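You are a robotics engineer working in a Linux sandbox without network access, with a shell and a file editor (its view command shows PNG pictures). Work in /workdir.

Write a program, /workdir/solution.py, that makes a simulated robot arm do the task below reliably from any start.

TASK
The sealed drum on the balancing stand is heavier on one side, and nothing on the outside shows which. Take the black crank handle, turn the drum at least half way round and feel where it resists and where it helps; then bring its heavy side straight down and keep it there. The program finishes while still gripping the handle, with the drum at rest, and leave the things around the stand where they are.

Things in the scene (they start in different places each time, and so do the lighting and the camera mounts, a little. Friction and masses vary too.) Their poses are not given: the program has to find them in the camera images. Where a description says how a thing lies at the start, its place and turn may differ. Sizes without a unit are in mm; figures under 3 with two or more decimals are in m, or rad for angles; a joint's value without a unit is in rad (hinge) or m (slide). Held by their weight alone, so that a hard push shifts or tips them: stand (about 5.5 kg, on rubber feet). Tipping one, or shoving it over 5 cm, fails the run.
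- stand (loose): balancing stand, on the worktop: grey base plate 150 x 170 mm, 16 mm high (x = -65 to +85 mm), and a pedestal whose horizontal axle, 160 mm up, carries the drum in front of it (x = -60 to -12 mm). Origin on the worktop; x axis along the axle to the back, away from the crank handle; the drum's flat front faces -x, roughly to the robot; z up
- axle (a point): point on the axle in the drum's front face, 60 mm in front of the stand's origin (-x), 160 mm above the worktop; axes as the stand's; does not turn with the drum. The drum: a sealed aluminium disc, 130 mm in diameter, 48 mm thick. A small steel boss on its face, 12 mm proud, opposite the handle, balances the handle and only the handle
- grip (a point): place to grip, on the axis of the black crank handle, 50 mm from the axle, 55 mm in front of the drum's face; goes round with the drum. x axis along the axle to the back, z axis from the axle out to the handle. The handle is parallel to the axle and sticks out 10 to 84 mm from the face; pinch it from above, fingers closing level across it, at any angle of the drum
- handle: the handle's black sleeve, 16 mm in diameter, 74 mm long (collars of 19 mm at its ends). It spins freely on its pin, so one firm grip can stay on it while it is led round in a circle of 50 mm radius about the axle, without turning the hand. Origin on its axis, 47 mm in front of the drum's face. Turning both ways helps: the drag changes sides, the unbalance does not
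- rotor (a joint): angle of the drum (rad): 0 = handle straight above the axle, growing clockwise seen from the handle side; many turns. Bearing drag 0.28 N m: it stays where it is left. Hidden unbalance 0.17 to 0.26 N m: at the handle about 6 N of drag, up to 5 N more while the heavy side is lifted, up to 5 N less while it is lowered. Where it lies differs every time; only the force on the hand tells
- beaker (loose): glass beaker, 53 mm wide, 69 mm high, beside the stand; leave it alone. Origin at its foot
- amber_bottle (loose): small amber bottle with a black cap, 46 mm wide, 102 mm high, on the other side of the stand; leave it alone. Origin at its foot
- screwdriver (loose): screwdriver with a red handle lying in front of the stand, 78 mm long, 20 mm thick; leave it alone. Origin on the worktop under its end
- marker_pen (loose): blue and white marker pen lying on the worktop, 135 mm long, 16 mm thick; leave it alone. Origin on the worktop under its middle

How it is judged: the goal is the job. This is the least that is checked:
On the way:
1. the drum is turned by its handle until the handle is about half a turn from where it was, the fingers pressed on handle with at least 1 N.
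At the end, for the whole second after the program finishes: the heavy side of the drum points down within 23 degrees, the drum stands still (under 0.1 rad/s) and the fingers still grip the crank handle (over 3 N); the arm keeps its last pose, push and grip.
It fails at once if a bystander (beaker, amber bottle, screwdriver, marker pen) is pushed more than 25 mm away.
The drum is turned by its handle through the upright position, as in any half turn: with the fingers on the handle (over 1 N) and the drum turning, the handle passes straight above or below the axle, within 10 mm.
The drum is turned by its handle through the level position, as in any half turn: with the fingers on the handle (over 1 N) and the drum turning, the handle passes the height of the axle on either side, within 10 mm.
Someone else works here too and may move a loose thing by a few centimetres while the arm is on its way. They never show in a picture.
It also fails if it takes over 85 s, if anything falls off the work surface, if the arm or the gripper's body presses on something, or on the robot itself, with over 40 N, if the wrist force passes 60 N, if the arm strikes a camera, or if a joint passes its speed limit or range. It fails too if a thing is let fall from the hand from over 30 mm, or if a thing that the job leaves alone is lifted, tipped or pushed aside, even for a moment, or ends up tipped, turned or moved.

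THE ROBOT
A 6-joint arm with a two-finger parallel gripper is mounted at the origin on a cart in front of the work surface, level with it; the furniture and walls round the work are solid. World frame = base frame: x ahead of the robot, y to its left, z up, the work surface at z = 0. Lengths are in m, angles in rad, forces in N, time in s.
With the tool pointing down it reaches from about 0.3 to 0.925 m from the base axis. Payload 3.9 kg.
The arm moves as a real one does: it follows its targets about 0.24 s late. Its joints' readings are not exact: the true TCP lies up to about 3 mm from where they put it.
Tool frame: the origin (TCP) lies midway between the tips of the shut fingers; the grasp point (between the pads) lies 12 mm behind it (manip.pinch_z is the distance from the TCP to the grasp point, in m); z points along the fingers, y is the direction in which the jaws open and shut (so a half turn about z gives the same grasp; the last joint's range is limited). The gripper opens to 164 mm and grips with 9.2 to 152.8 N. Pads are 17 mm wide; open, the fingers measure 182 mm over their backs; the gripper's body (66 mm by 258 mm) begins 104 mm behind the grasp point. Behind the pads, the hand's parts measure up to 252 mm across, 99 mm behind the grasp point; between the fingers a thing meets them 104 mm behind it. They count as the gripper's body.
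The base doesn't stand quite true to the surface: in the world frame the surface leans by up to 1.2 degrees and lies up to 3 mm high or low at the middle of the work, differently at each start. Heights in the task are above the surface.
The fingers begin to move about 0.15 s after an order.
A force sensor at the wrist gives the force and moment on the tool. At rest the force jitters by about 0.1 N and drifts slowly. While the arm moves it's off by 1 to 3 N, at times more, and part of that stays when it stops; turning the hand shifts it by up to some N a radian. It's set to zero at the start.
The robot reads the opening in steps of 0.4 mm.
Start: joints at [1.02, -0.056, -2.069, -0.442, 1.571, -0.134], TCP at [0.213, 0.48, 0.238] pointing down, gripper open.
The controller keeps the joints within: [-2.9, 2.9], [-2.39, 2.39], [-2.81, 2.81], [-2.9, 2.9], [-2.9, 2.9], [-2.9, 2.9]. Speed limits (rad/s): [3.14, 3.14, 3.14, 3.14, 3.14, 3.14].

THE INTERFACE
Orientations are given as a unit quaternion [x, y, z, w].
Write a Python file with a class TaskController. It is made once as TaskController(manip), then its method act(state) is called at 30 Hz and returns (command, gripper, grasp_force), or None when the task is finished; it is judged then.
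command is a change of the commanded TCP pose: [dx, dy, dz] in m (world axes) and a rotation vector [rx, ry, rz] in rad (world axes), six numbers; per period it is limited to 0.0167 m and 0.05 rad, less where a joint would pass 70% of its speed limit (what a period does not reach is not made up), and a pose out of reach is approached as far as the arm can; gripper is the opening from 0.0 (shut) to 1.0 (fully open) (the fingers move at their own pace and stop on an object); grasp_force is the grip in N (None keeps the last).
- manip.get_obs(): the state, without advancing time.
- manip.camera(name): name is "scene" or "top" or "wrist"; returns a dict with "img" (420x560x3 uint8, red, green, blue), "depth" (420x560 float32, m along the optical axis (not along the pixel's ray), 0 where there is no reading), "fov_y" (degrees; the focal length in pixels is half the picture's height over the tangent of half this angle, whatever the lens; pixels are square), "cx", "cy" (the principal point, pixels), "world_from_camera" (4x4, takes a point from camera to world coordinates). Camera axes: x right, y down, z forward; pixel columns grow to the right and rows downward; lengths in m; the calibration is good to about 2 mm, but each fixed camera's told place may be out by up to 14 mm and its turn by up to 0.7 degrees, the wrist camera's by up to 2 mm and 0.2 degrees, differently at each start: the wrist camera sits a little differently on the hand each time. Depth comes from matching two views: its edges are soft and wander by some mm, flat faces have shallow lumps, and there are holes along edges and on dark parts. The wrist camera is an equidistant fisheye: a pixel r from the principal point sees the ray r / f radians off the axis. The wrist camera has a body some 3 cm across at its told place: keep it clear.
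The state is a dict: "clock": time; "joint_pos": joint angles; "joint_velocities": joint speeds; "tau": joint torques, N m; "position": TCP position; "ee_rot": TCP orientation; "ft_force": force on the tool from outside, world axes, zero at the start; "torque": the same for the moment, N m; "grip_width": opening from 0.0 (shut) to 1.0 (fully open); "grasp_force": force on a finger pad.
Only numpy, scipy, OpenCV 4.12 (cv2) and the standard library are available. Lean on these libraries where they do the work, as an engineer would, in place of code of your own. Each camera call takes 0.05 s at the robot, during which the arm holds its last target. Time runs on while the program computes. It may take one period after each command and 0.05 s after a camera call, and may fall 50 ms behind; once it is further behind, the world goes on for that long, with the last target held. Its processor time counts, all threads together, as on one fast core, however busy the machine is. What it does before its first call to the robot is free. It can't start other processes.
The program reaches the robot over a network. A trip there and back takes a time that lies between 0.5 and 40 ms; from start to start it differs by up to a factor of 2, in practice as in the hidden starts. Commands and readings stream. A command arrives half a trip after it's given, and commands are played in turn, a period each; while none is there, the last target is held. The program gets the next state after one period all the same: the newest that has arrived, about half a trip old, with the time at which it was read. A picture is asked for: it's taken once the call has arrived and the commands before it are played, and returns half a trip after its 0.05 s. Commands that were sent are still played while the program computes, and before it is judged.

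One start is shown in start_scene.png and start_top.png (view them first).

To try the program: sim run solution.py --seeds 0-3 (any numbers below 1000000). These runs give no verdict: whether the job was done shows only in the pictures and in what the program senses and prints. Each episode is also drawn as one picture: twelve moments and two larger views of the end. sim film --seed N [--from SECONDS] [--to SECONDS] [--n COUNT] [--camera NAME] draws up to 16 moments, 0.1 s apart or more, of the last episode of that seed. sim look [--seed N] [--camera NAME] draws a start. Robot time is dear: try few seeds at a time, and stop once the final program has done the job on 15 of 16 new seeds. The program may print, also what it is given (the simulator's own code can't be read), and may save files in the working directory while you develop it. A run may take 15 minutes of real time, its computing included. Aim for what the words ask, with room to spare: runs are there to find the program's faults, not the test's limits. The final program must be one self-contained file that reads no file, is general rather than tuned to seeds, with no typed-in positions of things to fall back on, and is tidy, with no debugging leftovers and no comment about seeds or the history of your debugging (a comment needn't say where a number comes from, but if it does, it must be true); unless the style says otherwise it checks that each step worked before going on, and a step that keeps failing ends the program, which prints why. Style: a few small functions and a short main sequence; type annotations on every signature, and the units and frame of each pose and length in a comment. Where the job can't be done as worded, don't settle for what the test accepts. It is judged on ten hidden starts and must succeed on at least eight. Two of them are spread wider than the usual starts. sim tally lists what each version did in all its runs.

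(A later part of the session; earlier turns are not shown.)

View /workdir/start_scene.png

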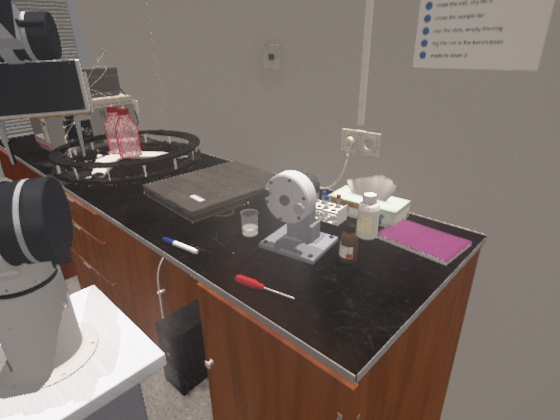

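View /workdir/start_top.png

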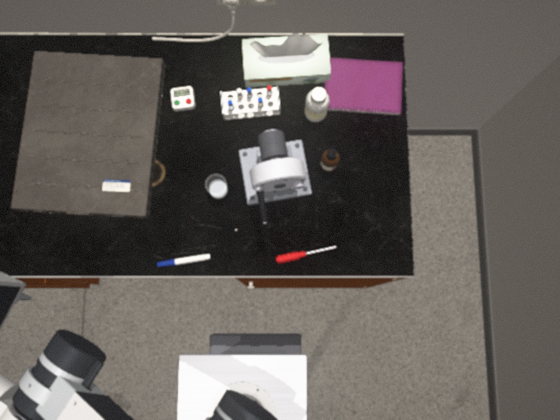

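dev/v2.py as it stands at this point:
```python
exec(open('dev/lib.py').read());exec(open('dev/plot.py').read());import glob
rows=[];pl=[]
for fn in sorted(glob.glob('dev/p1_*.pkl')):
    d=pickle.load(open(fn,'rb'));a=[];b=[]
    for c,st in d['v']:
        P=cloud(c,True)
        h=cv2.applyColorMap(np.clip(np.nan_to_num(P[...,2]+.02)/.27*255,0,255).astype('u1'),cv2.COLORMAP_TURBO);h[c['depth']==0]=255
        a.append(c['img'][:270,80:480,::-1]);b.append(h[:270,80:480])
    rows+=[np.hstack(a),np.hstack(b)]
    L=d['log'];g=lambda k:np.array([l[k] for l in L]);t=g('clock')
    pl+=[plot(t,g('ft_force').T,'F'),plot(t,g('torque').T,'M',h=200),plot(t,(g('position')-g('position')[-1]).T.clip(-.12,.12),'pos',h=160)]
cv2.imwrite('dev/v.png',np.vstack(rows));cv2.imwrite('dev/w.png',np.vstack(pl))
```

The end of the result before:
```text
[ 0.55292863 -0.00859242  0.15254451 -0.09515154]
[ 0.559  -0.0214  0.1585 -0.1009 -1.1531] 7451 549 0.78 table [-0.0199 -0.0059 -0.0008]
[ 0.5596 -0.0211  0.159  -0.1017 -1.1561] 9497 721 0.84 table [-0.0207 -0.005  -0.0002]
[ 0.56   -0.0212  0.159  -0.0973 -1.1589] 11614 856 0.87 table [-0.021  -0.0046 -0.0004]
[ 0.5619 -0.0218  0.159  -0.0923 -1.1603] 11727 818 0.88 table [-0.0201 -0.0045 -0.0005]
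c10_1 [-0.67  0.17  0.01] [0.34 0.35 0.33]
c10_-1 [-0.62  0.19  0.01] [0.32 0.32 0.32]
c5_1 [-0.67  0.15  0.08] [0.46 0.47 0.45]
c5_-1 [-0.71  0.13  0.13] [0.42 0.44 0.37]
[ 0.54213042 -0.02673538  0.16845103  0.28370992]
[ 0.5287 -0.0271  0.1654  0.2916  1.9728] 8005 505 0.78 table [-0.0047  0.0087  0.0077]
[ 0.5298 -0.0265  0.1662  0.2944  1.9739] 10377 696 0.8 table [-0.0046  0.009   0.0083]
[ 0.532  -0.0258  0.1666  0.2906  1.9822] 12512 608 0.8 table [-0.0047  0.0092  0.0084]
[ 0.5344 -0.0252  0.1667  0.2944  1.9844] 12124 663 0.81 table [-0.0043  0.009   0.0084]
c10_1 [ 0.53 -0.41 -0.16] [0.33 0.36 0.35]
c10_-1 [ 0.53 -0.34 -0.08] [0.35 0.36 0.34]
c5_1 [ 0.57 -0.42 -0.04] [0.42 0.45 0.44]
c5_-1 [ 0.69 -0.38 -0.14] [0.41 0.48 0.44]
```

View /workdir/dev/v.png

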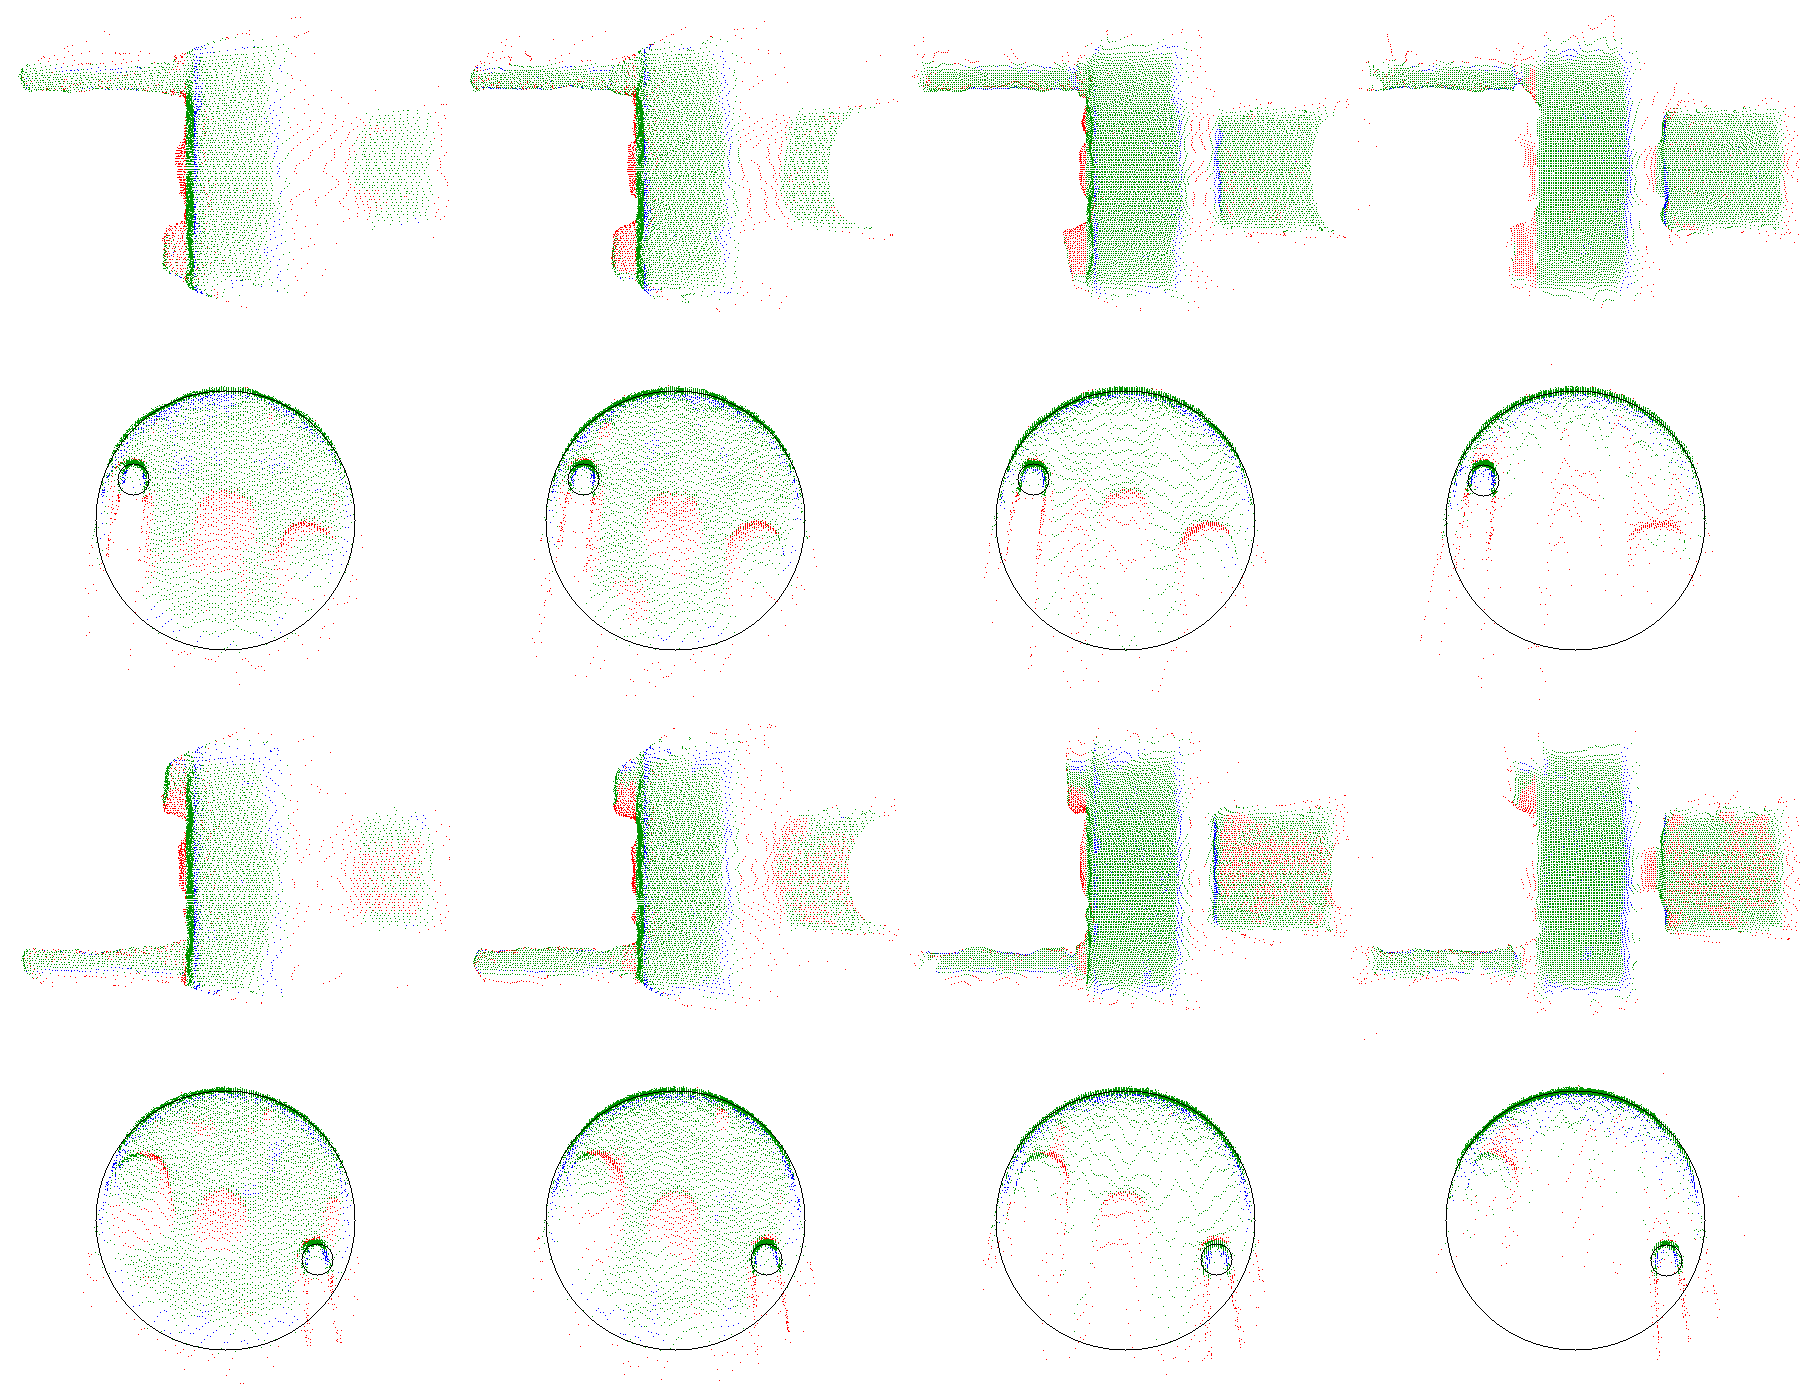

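```bash
cd /workdir; cat > solution.py <<'E'
"""Crank an unbalanced drum round both ways, then park its heavy side straight down.

Units: m, rad, N, s.
World frame: the robot's base, z up.
Axle frame: origin on the axle in the drum's front face, x along the axle to the back, z up.
Drum angle: 0 with the handle above the axle, growing clockwise seen from the handle side.
"""
from dataclasses import dataclass, replace
from typing import Any, Generator, Optional, TypeVar

import numpy as np
from scipy import ndimage
from scipy.optimize import least_squares
from scipy.spatial.transform import Rotation

T = TypeVar("T")
Steps = Generator[np.ndarray, None, T]  # yields one pose change per period, then returns a T

PERIOD = 1 / 30  # s
TIME_LIMIT = 85.0  # s
ATTEMPTS = 3

# Cylinders along x of the axle frame: (front x, back x, radius), m.
DRUM = (0.0, 0.048, 0.065)
BEARING = (0.063, 0.120, 0.031)
HANDLE = (-0.084, 0.0, 0.008)
AXLE_HEIGHT = 0.160  # m above the worktop
CRANK_RADIUS = 0.050  # m from the axle to the handle
GRIP_X = -0.055  # m, axle frame

LOOK_POINT = np.array([-0.135, 0.0, 0.125])  # TCP, m, axle frame
LOOK_TILT = 0.17  # rad, fingers swung from straight down towards the drum
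HOVER_Z = 0.095  # TCP, m, axle frame: clear of the drum and the handle
TRAVEL_Z = 0.33  # TCP, m, world
FULL_OPENING = 0.164  # m between the pads
APPROACH_OPENING = 0.070  # m between the pads
LIGHT_GRIP, FIRM_GRIP = 10.0, 60.0  # N

CRANK_SPEED = 0.6  # rad/s
CRANK_RAMP = 0.8  # s to reach that speed
ADMITTANCE = 0.00015  # m/s of giving way per N
TOUCH_FORCE = 8.0  # N, counts as a collision on the way to the handle
MAX_FORCE = 25.0  # N, on the handle


class StepFailed(Exception):
    """A step did not work; the message says why."""


@dataclass(frozen=True)
class Crank:
    """Where the stand and its handle are."""

    origin: np.ndarray  # of the axle frame, m, world
    axes: Rotation  # world from axle frame
    angle: float = 0.0  # drum angle, rad

    def to_local(self, points: np.ndarray) -> np.ndarray:
        """World points (m) in the axle frame."""
        return (points - self.origin) @ self.axes.as_matrix()

    def to_world(self, point: np.ndarray) -> np.ndarray:
        """An axle-frame point (m) in the world."""
        return self.origin + self.axes.apply(point)

    def hand(self, tilt: float = 0.0) -> Rotation:
        """World from tool: fingers down, closing across the handle, camera on the drum's side."""
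        return self.axes * Rotation.from_euler("xy", [np.pi, -tilt])


def radial(angle: float) -> np.ndarray:
    """Unit vector from the axle to the handle at a drum angle (rad), axle frame."""
    return np.array([0.0, -np.sin(angle), np.cos(angle)])


def tangent(angle: float) -> np.ndarray:
    """Unit vector along which the handle moves as the drum angle (rad) grows, axle frame."""
    return radial(angle + np.pi / 2)


def wrap(angle: float) -> float:
    """The same direction within [-pi, pi), rad."""
    return (angle + np.pi) % (2 * np.pi) - np.pi


# ---------------------------------------------------------------- seeing

def point_cloud(manip: Any, name: str) -> np.ndarray:
    """Take a picture; a point (m, world) per pixel, NaN where there is no depth."""
    view = manip.camera(name)
    depth = np.where(view["depth"] > 0, view["depth"], np.nan)
    focal = depth.shape[0] / 2 / np.tan(np.radians(view["fov_y"]) / 2)
    rows, cols = np.indices(depth.shape)
    rays = np.dstack([cols - view["cx"], rows - view["cy"]]) / focal
    if name == "wrist":  # equidistant fisheye
        off_axis = np.maximum(np.linalg.norm(rays, axis=2, keepdims=True), 1e-9)
        rays *= np.tan(off_axis) / off_axis
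    pose = view["world_from_camera"]
    return np.dstack([rays * depth[..., None], depth]) @ pose[:3, :3].T + pose[:3, 3]


def cylinder_distance(points: np.ndarray, shape: tuple[float, float, float]) -> np.ndarray:
    """Signed distance (m) of points (m) from a cylinder round their frame's x axis."""
    front, back, radius = shape
    along = np.maximum(front - points[:, 0], points[:, 0] - back)
    across = np.hypot(points[:, 1], points[:, 2]) - radius
    outside = np.hypot(np.maximum(along, 0), np.maximum(across, 0))
    return outside + np.minimum(np.maximum(along, across), 0)


def model_distance(points: np.ndarray, crank: Crank, with_handle: bool) -> np.ndarray:
    """Signed distance (m) of world points (m) from the drum, its bearing and perhaps the handle."""
    local = crank.to_local(points)
    parts = [cylinder_distance(local, DRUM), cylinder_distance(local, BEARING)]
    if with_handle:
        parts.append(cylinder_distance(local - CRANK_RADIUS * radial(crank.angle), HANDLE))
    return np.min(parts, axis=0)


def fit_model(points: np.ndarray, guess: Crank, noise: float,
              with_handle: bool = False) -> tuple[Crank, float]:
    """Fit the model to world points (m); also the share of them within twice the noise (m)."""
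    points = points[::max(1, len(points) // (2500 if with_handle else 500))]

    def moved(change: np.ndarray) -> Crank:  # world x, y, z (m), yaw and drum angle (rad)
        return Crank(guess.origin + change[:3], guess.axes * Rotation.from_euler("z", change[3]),
                     guess.angle + change[4:].sum())

    scales = [1.0, 1.0, 1.0, 15.0] + [15.0] * with_handle
    fit = least_squares(lambda change: model_distance(points, moved(change), with_handle),
                        np.zeros(len(scales)), loss="cauchy", f_scale=noise, x_scale=scales,
                        max_nfev=40)
    return moved(fit.x), float(np.mean(np.abs(fit.fun) < 2 * noise))


def find_drum(cloud: np.ndarray) -> Crank:
    """Rough place of the drum: of the things above axle height, the best match to its shape."""
    reach, height = np.hypot(cloud[..., 0], cloud[..., 1]), cloud[..., 2]
    labels, _ = ndimage.label((reach > 0.3) & (reach < 0.93)
                              & (height > AXLE_HEIGHT) & (height < AXLE_HEIGHT + 0.095))
    fits = []
    for label in np.flatnonzero(np.bincount(labels.ravel())[1:] > 400) + 1:
        points = cloud[labels == label]
        extent = np.ptp(points, axis=0)
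        if extent[:2].min() < 0.08 or extent[:2].max() > 0.30:
            continue
        x, y = np.median(points[:, :2], axis=0)
        for yaw in np.arctan2(y, x) + np.array([-0.8, 0.0, 0.8]):
            axes = Rotation.from_euler("z", yaw)
            origin = np.array([x, y, AXLE_HEIGHT]) - axes.apply([DRUM[1] * 0.75, 0.0, 0.0])
            fits.append(fit_model(points, Crank(origin, axes), noise=0.003))
    crank, share = max(fits, key=lambda fit: fit[1], default=(None, 0.0))
    if share < 0.55:
        raise StepFailed("no drum in the picture")
    return crank


def level_with_worktop(points: np.ndarray, crank: Crank) -> Crank:
    """Lean the axle frame like the worktop seen round it in the world points (m)."""
    local = crank.to_local(points)
    top = local[(np.abs(local[:, 2] + AXLE_HEIGHT) < 0.012)
                & (np.hypot(local[:, 0], local[:, 1]) < 0.22)][::20]
    if len(top) < 100:
        raise StepFailed("no worktop seen below the drum")
    plane = least_squares(lambda p: top[:, :2] @ p[:2] + p[2] - top[:, 2],
                          [0.0, 0.0, -AXLE_HEIGHT], loss="cauchy", f_scale=0.0015).x
    return replace(crank, axes=crank.axes * Rotation.from_rotvec([plane[1], -plane[0], 0.0]))


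def points_round_axle(points: np.ndarray, crank: Crank, front: float, back: float) -> np.ndarray:
    """The world points (m) near the axle between two x values (m, axle frame)."""
    shape = (front, back, DRUM[2] + 0.012)
    return points[cylinder_distance(crank.to_local(points), shape) < 0]


def measure_crank(cloud: np.ndarray) -> Crank:
    """Exact place of the drum and angle of the handle, from a close picture."""
    points = cloud[np.isfinite(cloud[..., 0])]
    crank = level_with_worktop(points, find_drum(cloud))
    handle = points_round_axle(points, crank, HANDLE[0], -0.025)
    if len(handle) < 60:
        raise StepFailed("no handle seen in front of the drum")
    _, y, z = np.median(crank.to_local(handle), axis=0)
    crank = replace(crank, angle=np.arctan2(-y, z - HANDLE[2] / 2))
    whole = points_round_axle(points, crank, HANDLE[0], BEARING[1])
    crank, share = fit_model(whole, crank, noise=0.0015, with_handle=True)
    if share < 0.6 or np.median(np.abs(model_distance(handle, crank, True))) > 0.004:
        raise StepFailed("the drum and handle seen do not match their description")
    return crank


def check_unmoved(cloud: np.ndarray, crank: Crank) -> None:
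    """Fail unless a picture from over the handle shows the drum where it was measured."""
    points = points_round_axle(cloud[np.isfinite(cloud[..., 0])], crank, -0.015, BEARING[1])
    if len(points) < 500:
        raise StepFailed("the drum is no longer in its place")
    now, share = fit_model(points, crank, noise=0.0015)
    along, across, _ = np.abs(crank.to_local(now.origin))
    turn = (crank.axes.inv() * now.axes).magnitude()
    if share < 0.5 or along > 0.008 or across > 0.004 or turn > 0.05:
        raise StepFailed("the stand has been moved")


# ---------------------------------------------------------------- moving

class Arm:
    """The newest readings and the targets sent so far."""

    def __init__(self, manip: Any) -> None:
        self.manip = manip
        self.state: dict[str, Any] = {}
        self.target = np.zeros(3)  # TCP, m, world
        self.opening = FULL_OPENING  # m between the pads
        self.grip = LIGHT_GRIP  # N
        self.force_zero = np.zeros(3)  # N, world

    def force(self) -> np.ndarray:
        """Force on the tool, N, world."""
        return self.state["ft_force"] - self.force_zero

    def step_to(self, target: np.ndarray) -> np.ndarray:
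        """The command that shifts the TCP's target (m, world) without turning the hand."""
        shift, self.target = target - self.target, target
        return np.concatenate([shift, np.zeros(3)])


def wait(seconds: float) -> Steps[None]:
    """Hold the target."""
    for _ in range(round(seconds / PERIOD)):
        yield np.zeros(6)


def move(arm: Arm, goal: np.ndarray, hand: Optional[Rotation] = None, speed: float = 0.18,
         max_force: float = 20.0) -> Steps[np.ndarray]:
    """From rest, take the TCP straight to goal (m, world) at a mean speed (m/s), through free air.

    Returns the mean reading of the force sensor on the way (N, world).
    """
    start = arm.target = arm.state["position"]
    now = Rotation.from_quat(arm.state["ee_rot"])
    turn = np.zeros(3) if hand is None else (hand * now.inv()).as_rotvec()
    seconds = max(np.linalg.norm(goal - start) / speed, np.linalg.norm(turn) / 0.5, 0.8)
    shares = (1 - np.cos(np.linspace(0, np.pi, round(seconds / PERIOD) + 1))) / 2
    shares = np.pad(shares, (0, round(0.6 / PERIOD)), mode="edge")  # lets the arm catch up
    readings = [arm.state["ft_force"]]
    for before, share in zip(shares, shares[1:]):
        command = arm.step_to(start + share * (goal - start))
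        command[3:] = (share - before) * turn
        yield command
        readings.append(arm.state["ft_force"])
        if np.linalg.norm(np.mean(readings[-2:], axis=0) - readings[0]) > max_force:
            yield arm.step_to(arm.state["position"])
            yield from wait(0.6)
            raise StepFailed("the hand touched something on its way")
    if np.linalg.norm(arm.state["position"] - goal) > 0.004:
        raise StepFailed("the arm did not reach its goal")
    return np.mean(readings, axis=0)


def tcp_on_handle(arm: Arm, angle: float) -> np.ndarray:
    """The TCP (m, axle frame) that has the pads on the handle at a drum angle (rad)."""
    return np.array([GRIP_X, 0.0, -arm.manip.pinch_z]) + CRANK_RADIUS * radial(angle)


def held_angle(arm: Arm, crank: Crank) -> float:
    """The drum angle (rad, within half a turn of crank.angle) told by where the hand is."""
    _, y, z = crank.to_local(arm.state["position"])
    return crank.angle + wrap(np.arctan2(-y, z + arm.manip.pinch_z) - crank.angle)


def check_grip(arm: Arm) -> None:
    """Fail unless the pads press on something as thick as the handle, with no undue load."""
    width = arm.state["grip_width"] * FULL_OPENING
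    if abs(width - 2 * HANDLE[2]) > 0.005 or arm.state["grasp_force"] < 5.0:
        raise StepFailed(f"the handle is not in the fingers (opening {width * 1000:.0f} mm)")
    if np.linalg.norm(arm.force()) > MAX_FORCE:
        raise StepFailed("too much force on the handle")


def give_way(arm: Arm, seconds: float) -> Steps[None]:
    """Let the hand drift with the force on it."""
    for _ in range(round(seconds / PERIOD)):
        yield arm.step_to(arm.target + ADMITTANCE * PERIOD * arm.force())


def turn_drum(arm: Arm, crank: Crank, sweep: float) -> Steps[tuple[Crank, np.ndarray]]:
    """Lead the handle round by sweep (rad), giving way to forces across its path.

    Returns the crank, its origin corrected by that giving way, and rows of
    (drum angle in rad, force on the hand along the tangent in N) from the run at full speed.
    """
    cruise = np.ones(max(1, round(abs(sweep) / CRANK_SPEED / PERIOD)))
    speeds = np.convolve(cruise, np.hanning(round(CRANK_RAMP / PERIOD)))
    speeds = np.pad(speeds, (0, round(0.4 / PERIOD)))  # lets the arm catch up
    samples = []
    for step in sweep * speeds / speeds.sum():
        check_grip(arm)
        angle = held_angle(arm, crank)
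        along = crank.axes.apply(tangent(angle))
        pull = arm.force() @ along
        samples.append((angle, pull))
        drift = ADMITTANCE * PERIOD * (arm.force() - pull * along)
        crank = Crank(crank.origin + drift, crank.axes, crank.angle + step)
        yield arm.step_to(crank.to_world(tcp_on_handle(arm, crank.angle)))
    return crank, np.array(samples[round(1.5 * CRANK_RAMP / PERIOD):len(cruise)])


# ---------------------------------------------------------------- the job

def look(arm: Arm, guess: Crank) -> Steps[Crank]:
    """Measure the crank with the wrist camera, squarely from in front of the drum and above."""
    for _ in range(ATTEMPTS):
        yield from move(arm, guess.to_world(LOOK_POINT), guess.hand(LOOK_TILT))
        crank = measure_crank(point_cloud(arm.manip, "wrist"))
        if np.linalg.norm(crank.origin - guess.origin) < 0.025:
            return crank
        guess = crank
    raise StepFailed("the stand does not stay in one place")


def grasp(arm: Arm, crank: Crank) -> Steps[Crank]:
    """Pinch the handle from above; returns the crank with its origin corrected by touch."""
    grip = tcp_on_handle(arm, crank.angle)
    arm.opening = APPROACH_OPENING
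    yield from move(arm, crank.to_world(np.array([grip[0], grip[1], HOVER_Z])), crank.hand())
    check_unmoved(point_cloud(arm.manip, "wrist"), crank)
    # The sensor's error averages out in motion but sticks at rest, so zero it on the way down.
    arm.force_zero = yield from move(arm, crank.to_world(grip), crank.hand(),
                                     speed=(HOVER_Z - grip[2]) / 3.5, max_force=TOUCH_FORCE)
    check_unmoved(point_cloud(arm.manip, "wrist"), crank)
    arm.opening = 0.0
    yield from give_way(arm, 2.0)
    arm.grip = FIRM_GRIP
    yield from give_way(arm, 1.0)
    check_grip(arm)
    return replace(crank, origin=arm.target - crank.axes.apply(grip))


def back_off(arm: Arm) -> Steps[None]:
    """Open the fingers and rise to travelling height."""
    arm.opening, arm.grip = max(arm.opening, APPROACH_OPENING), LIGHT_GRIP
    yield from wait(1.0)
    yield from move(arm, np.append(arm.state["position"][:2], TRAVEL_Z))


def fit_unbalance(samples: np.ndarray) -> complex:
    """Fit pull = size * sin(down - angle) + drag to a turn's rows of (angle in rad, pull in N).

    Returns size * exp(i * down): size in N, down the drum angle with the heavy side lowest.
    """
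    angle, pull = samples.T
    terms = np.column_stack([-np.sin(angle), np.cos(angle), np.ones_like(angle)])
    fit = least_squares(lambda p: terms @ p - pull, np.zeros(3), loss="soft_l1")
    return complex(*fit.x[:2])


def feel_heavy_side(arm: Arm, crank: Crank) -> Steps[tuple[Crank, float]]:
    """Turn once round each way; returns the crank and the drum angle (rad) to park at."""
    found = []
    for direction in (1, -1):
        crank, samples = yield from turn_drum(arm, crank, direction * 2.2 * np.pi)
        found.append(fit_unbalance(samples))
    unbalance, spread = np.mean(found), abs(np.angle(found[0] / found[1]))
    print(f"unbalance {abs(unbalance):.1f} N at the handle, lowest at "
          f"{np.angle(unbalance, deg=True):.0f} deg; the turns differ by {np.degrees(spread):.0f} deg")
    if not 2.0 < abs(unbalance) < 7.5 or spread > 0.5:
        raise StepFailed("the two turns give no clear heavy side")
    return crank, float(np.angle(unbalance))


def park(arm: Arm, crank: Crank, down: float) -> Steps[None]:
    """Turn the drum to the angle down (rad), take the load off the handle and come to rest."""
    for _ in range(ATTEMPTS):
        crank, _ = yield from turn_drum(arm, crank, wrap(down - held_angle(arm, crank)))
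        yield from give_way(arm, 1.0)
        yield from wait(0.7)
        check_grip(arm)
        error = wrap(held_angle(arm, crank) - down)
        if abs(error) < 0.06:
            print(f"parked {np.degrees(error):+.1f} deg from the angle felt")
            return
    raise StepFailed("the drum does not come to rest with its heavy side down")


def job(arm: Arm) -> Steps[None]:
    """Find the drum, take its handle, feel for the heavy side and park it; retry on failure."""
    crank = None
    for _ in range(ATTEMPTS):
        try:
            crank = crank or find_drum(point_cloud(arm.manip, "top"))
            yield from back_off(arm)
            crank = yield from look(arm, crank)
            crank = yield from grasp(arm, crank)
            crank, down = yield from feel_heavy_side(arm, crank)
            yield from park(arm, crank, down)
            return
        except StepFailed as failure:
            print(f"at {arm.state['clock']:.1f} s: {failure}")
    print(f"gave up after {ATTEMPTS} attempts")


class TaskController:
    """Plays the job, one command per period."""

    def __init__(self, manip: Any) -> None:
        self.arm = Arm(manip)
        self.steps = job(self.arm)

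    def act(self, state: dict[str, Any]) -> Optional[tuple[np.ndarray, float, float]]:
        self.arm.state = state
        if state["clock"] > TIME_LIMIT - 1.5:
            print("gave up: out of time")
            return None
        command = next(self.steps, None)
        if command is None:
            return None
        return command, self.arm.opening / FULL_OPENING, self.arm.grip
E
cat > dev/wrap.py <<'E'

import pickle as _pk, time as _t
_TC=TaskController; _LOG=dict(log=[],views=[],fits=[],turns=[])
_fm=fit_model
def fit_model(points,guess,noise,with_handle=False):
    c,s=_fm(points,guess,noise,with_handle)
    if noise<.002: print('  fit',len(points),c.origin.round(4),c.axes.as_euler('xyz').round(3),round(c.angle,3),'share %.2f'%s,'shift',guess.to_local(c.origin).round(4))
    return c,s
_fd=find_drum
def find_drum(cl):
    c=_fd(cl);print('  find',c.origin.round(4),c.axes.as_euler('xyz').round(3));return c
_fu=fit_unbalance
def fit_unbalance(s):
    u=_fu(s);_LOG['turns'].append(s);r=s[:,1]-abs(u)*np.sin(np.angle(u)-s[:,0])
    print('  turn %.2f N %.1f deg drag %.2f rms %.2f'%(abs(u),np.angle(u,deg=True),r.mean(),r.std()));return u
class _M:
    def __init__(s,m): s.m=m;s.pinch_z=m.pinch_z
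    def camera(s,n):
        v=s.m.camera(n);_LOG['views'].append((n,v));return v
class TaskController(_TC):
    def __init__(s,m): super().__init__(_M(m))
    def act(s,st):
        r=super().act(st)
        _LOG['log'].append(dict(st,cmd=s.arm.target.copy(),f=s.arm.force(),op=s.arm.opening))
        if r is None:
            fn='/workdir/dev/r_%d.pkl'%(_t.time()*1000);_pk.dump(_LOG,open(fn,'wb'));print(fn)
        return r
E
cat > dev/v4.py <<'E'
import sys,pickle;exec(open('dev/plot.py').read())
pl=[]
for fn in sys.argv[1:]:
    d=pickle.load(open(fn,'rb'));L=[l for l in d['log'] if l['clock']>8];g=lambda k:np.array([l[k] for l in L]);t=g('clock')
    pl+=[plot(t,g('f').T,'F '+fn),plot(t,(g('position')-g('position')[-1]).T.clip(-.11,.11),'pos',h=160),plot(t,[g('grasp_force'),g('grip_width')*164],'grip',h=140)]
    if d['turns']:
        s=np.vstack(d['turns']);pl+=[plot(s[:,0],s[:,1],'pull',dots=True,h=200)]
cv2.imwrite('dev/w.png',np.vstack(pl))
E
cat solution.py dev/wrap.py > dev/run.py; sim run dev/run.py --seeds 0-1; python3 dev/v4.py $(ls -t dev/r_*|head -2)
```

View /workdir/dev/w.png

```text
seed 0: ran (50.51 s, 0.05 s of it while the program computed)
  peaks (forces smoothed over 0.04 s; joint_speed as a share of its limit): {'wrist_N': 20.18, 'joint_speed': 0.26}
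  printed:
      find [ 0.5419 -0.0266  0.1671] [0.    0.    0.281]
      find [ 0.5302 -0.0268  0.1666] [0.    0.    0.304]
      fit 9395 [ 0.5301 -0.0264  0.1667] [0.01  0.002 0.295] 1.966 share 0.91 shift [0.     0.0004 0.0001]
      fit 10888 [ 0.5308 -0.0265  0.1663] [0.01  0.003 0.287] 1.966 share 0.94 shift [ 0.0006 -0.0003 -0.0004]
      fit 26385 [ 0.5308 -0.026   0.1645] [0.01  0.003 0.281] 1.966 share 0.95 shift [ 0.0008  0.0001 -0.0022]
      turn 4.60 N -147.1 deg drag -5.92 rms 0.32
      turn 4.52 N -147.0 deg drag 5.88 rms 0.36
    unbalance 4.6 N at the handle, lowest at -147 deg; the turns differ by 0 deg
    parked -0.1 deg from the angle felt
    /workdir/dev/r_1799219443743.pkl
seed 1: ran (50.17 s)
  peaks (forces smoothed over 0.04 s; joint_speed as a share of its limit): {'wrist_N': 23.95, 'joint_speed': 0.23}
  printed:
      find [ 0.5527 -0.0086  0.1517] [ 0.     0.    -0.111]
      find [ 0.5593 -0.0218  0.1587] [ 0.     0.    -0.085]
      fit 9977 [ 0.5589 -0.0213  0.1595] [-0.007  0.02  -0.096] -1.178 share 0.92 shift [-0.0005  0.0005  0.0009]
      fit 11190 [ 0.5595 -0.0216  0.1595] [-0.007  0.02  -0.091] -1.178 share 0.94 shift [ 0.0006 -0.0003  0.    ]
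      fit 21104 [ 0.5601 -0.0214  0.1591] [-0.006  0.02  -0.084] -1.178 share 0.96 shift [ 0.0012 -0.0001 -0.0004]
      turn 4.42 N 37.4 deg drag -6.34 rms 0.41
      turn 4.67 N 27.2 deg drag 5.82 rms 0.32
    unbalance 4.5 N at the handle, lowest at 32 deg; the turns differ by 10 deg
    parked -0.2 deg from the angle felt
    /workdir/dev/r_1799219441904.pkl
seed 0 drawn, picture: /workdir/pics/film_8_0.png
seed 1 drawn, picture: /workdir/pics/film_8_1.png
2 run
```

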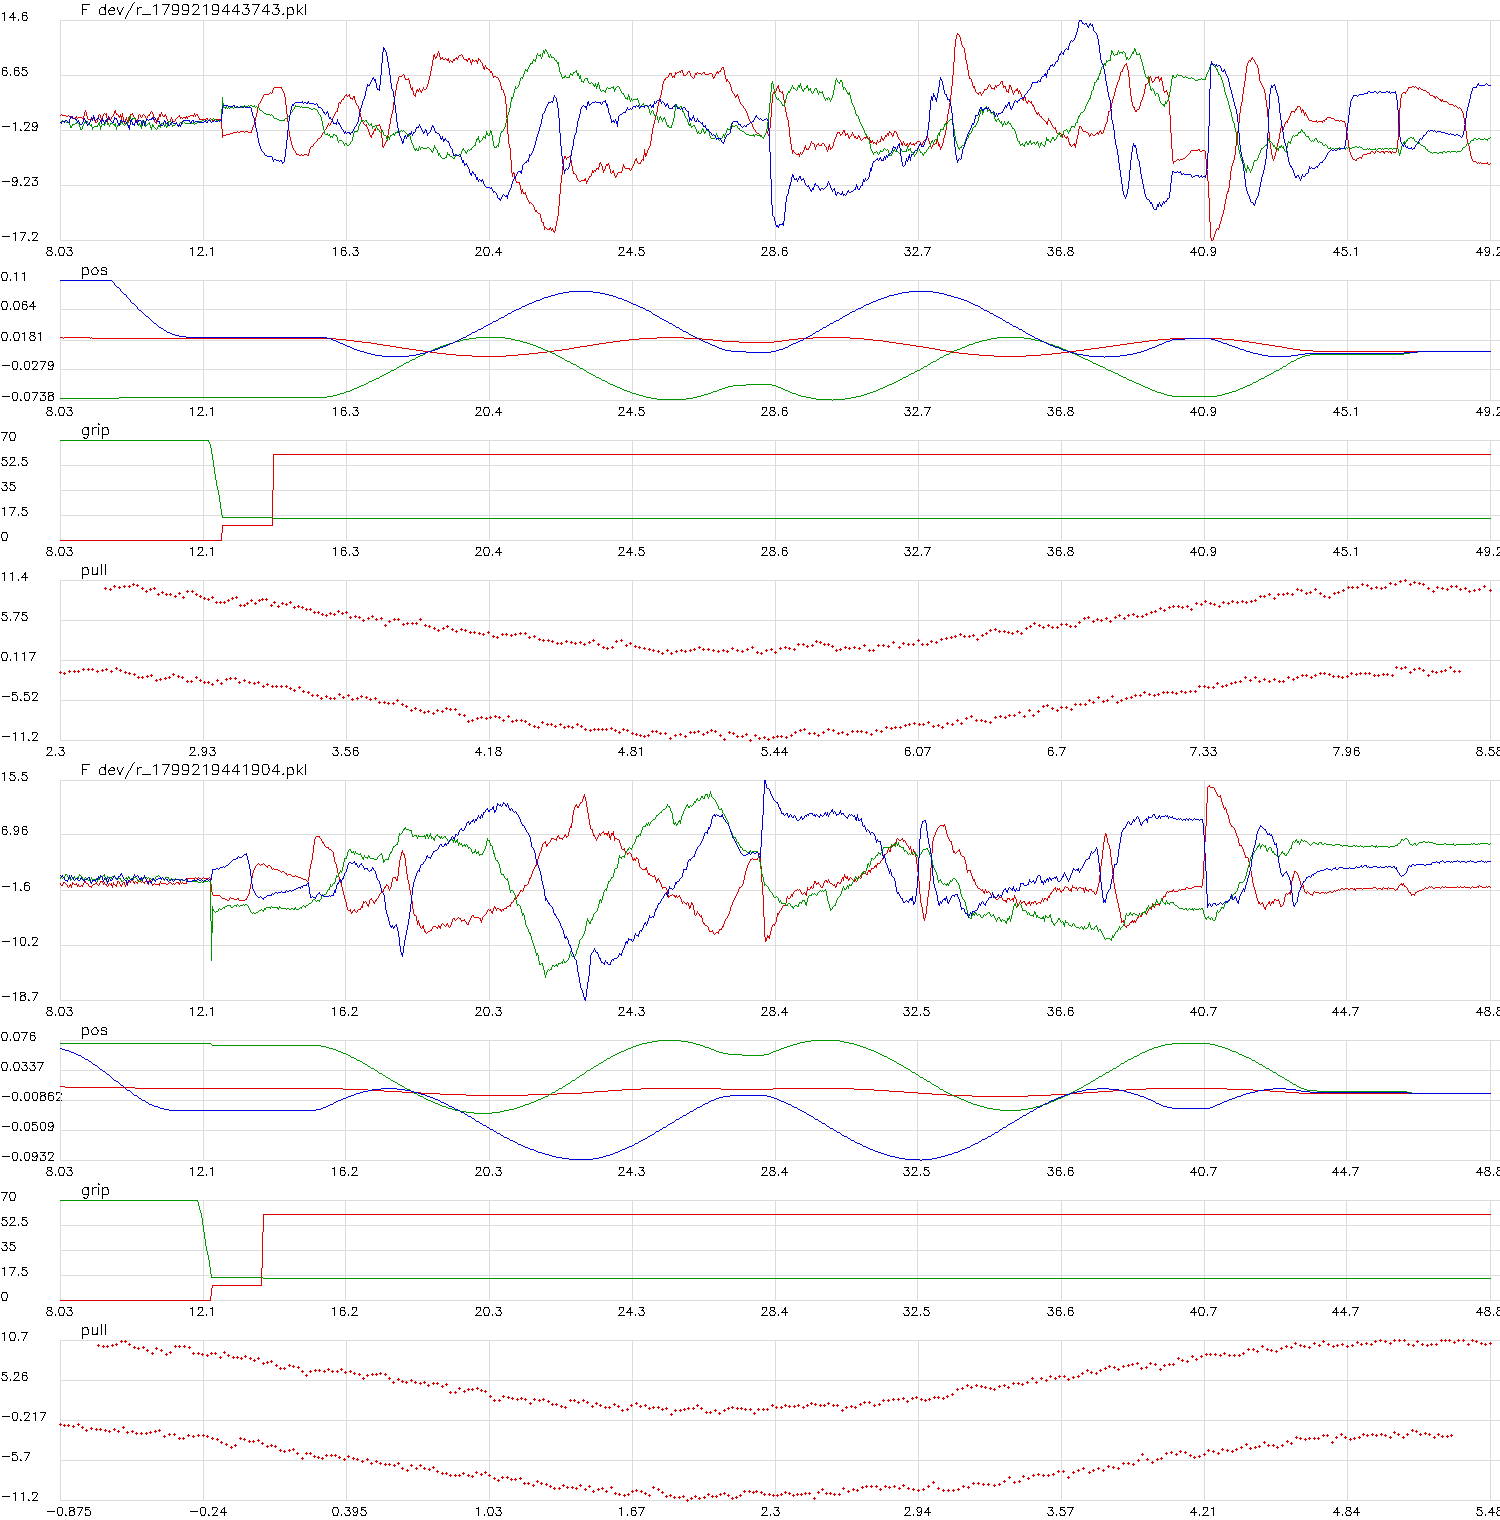

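```bash
cd /workdir; cat > dev/v5.py <<'E'
import sys,pickle;exec(open('dev/plot.py').read())
from scipy.spatial.transform import Rotation as R
from scipy.optimize import least_squares
pl=[]
for fn in sys.argv[1:]:
    d=pickle.load(open(fn,'rb'));L=[l for l in d['log'] if l['grasp_force']>1];g=lambda k:np.array([l[k] for l in L]);t=g('clock')
    A=(R.from_quat(L[0]['ee_rot'])*R.from_euler('x',np.pi)).as_matrix()
    P=g('position')@A;C=g('cmd')@A;F=g('f')@A
    c=least_squares(lambda c:np.linalg.norm(P[:,1:]-c,axis=1)-.05,P[:,1:].mean(0)).x
    rr=np.linalg.norm(P[:,1:]-c,axis=1);u=(P[:,1:]-c)/rr[:,None];tt=np.c_[-u[:,1],u[:,0]]
    rc=np.linalg.norm(C[:,1:]-c,axis=1)
    rot=(R.from_quat(g('ee_rot'))*R.from_quat(L[0]['ee_rot']).inv()).as_rotvec()@A
    pl+=[plot(t,[F[:,0],(F[:,1:]*u).sum(1),(F[:,1:]*tt).sum(1)],'axial radial tang '+fn),plot(t,np.array([P[:,0]-P[0,0],rr-.05,C[:,0]-P[0,0],rc-.05])*1e3,'meas ax, rad; cmd ax, rad',h=220),plot(t,g('joint_velocities').T,'qd',h=160),plot(t,(g('torque')@A).T,'M',h=160)]
cv2.imwrite('dev/w.png',np.vstack(pl))
E
python3 dev/v5.py $(ls -t dev/r_*|head -2)
```

View /workdir/dev/w.png

View /workdir/pics/film_8_1.png

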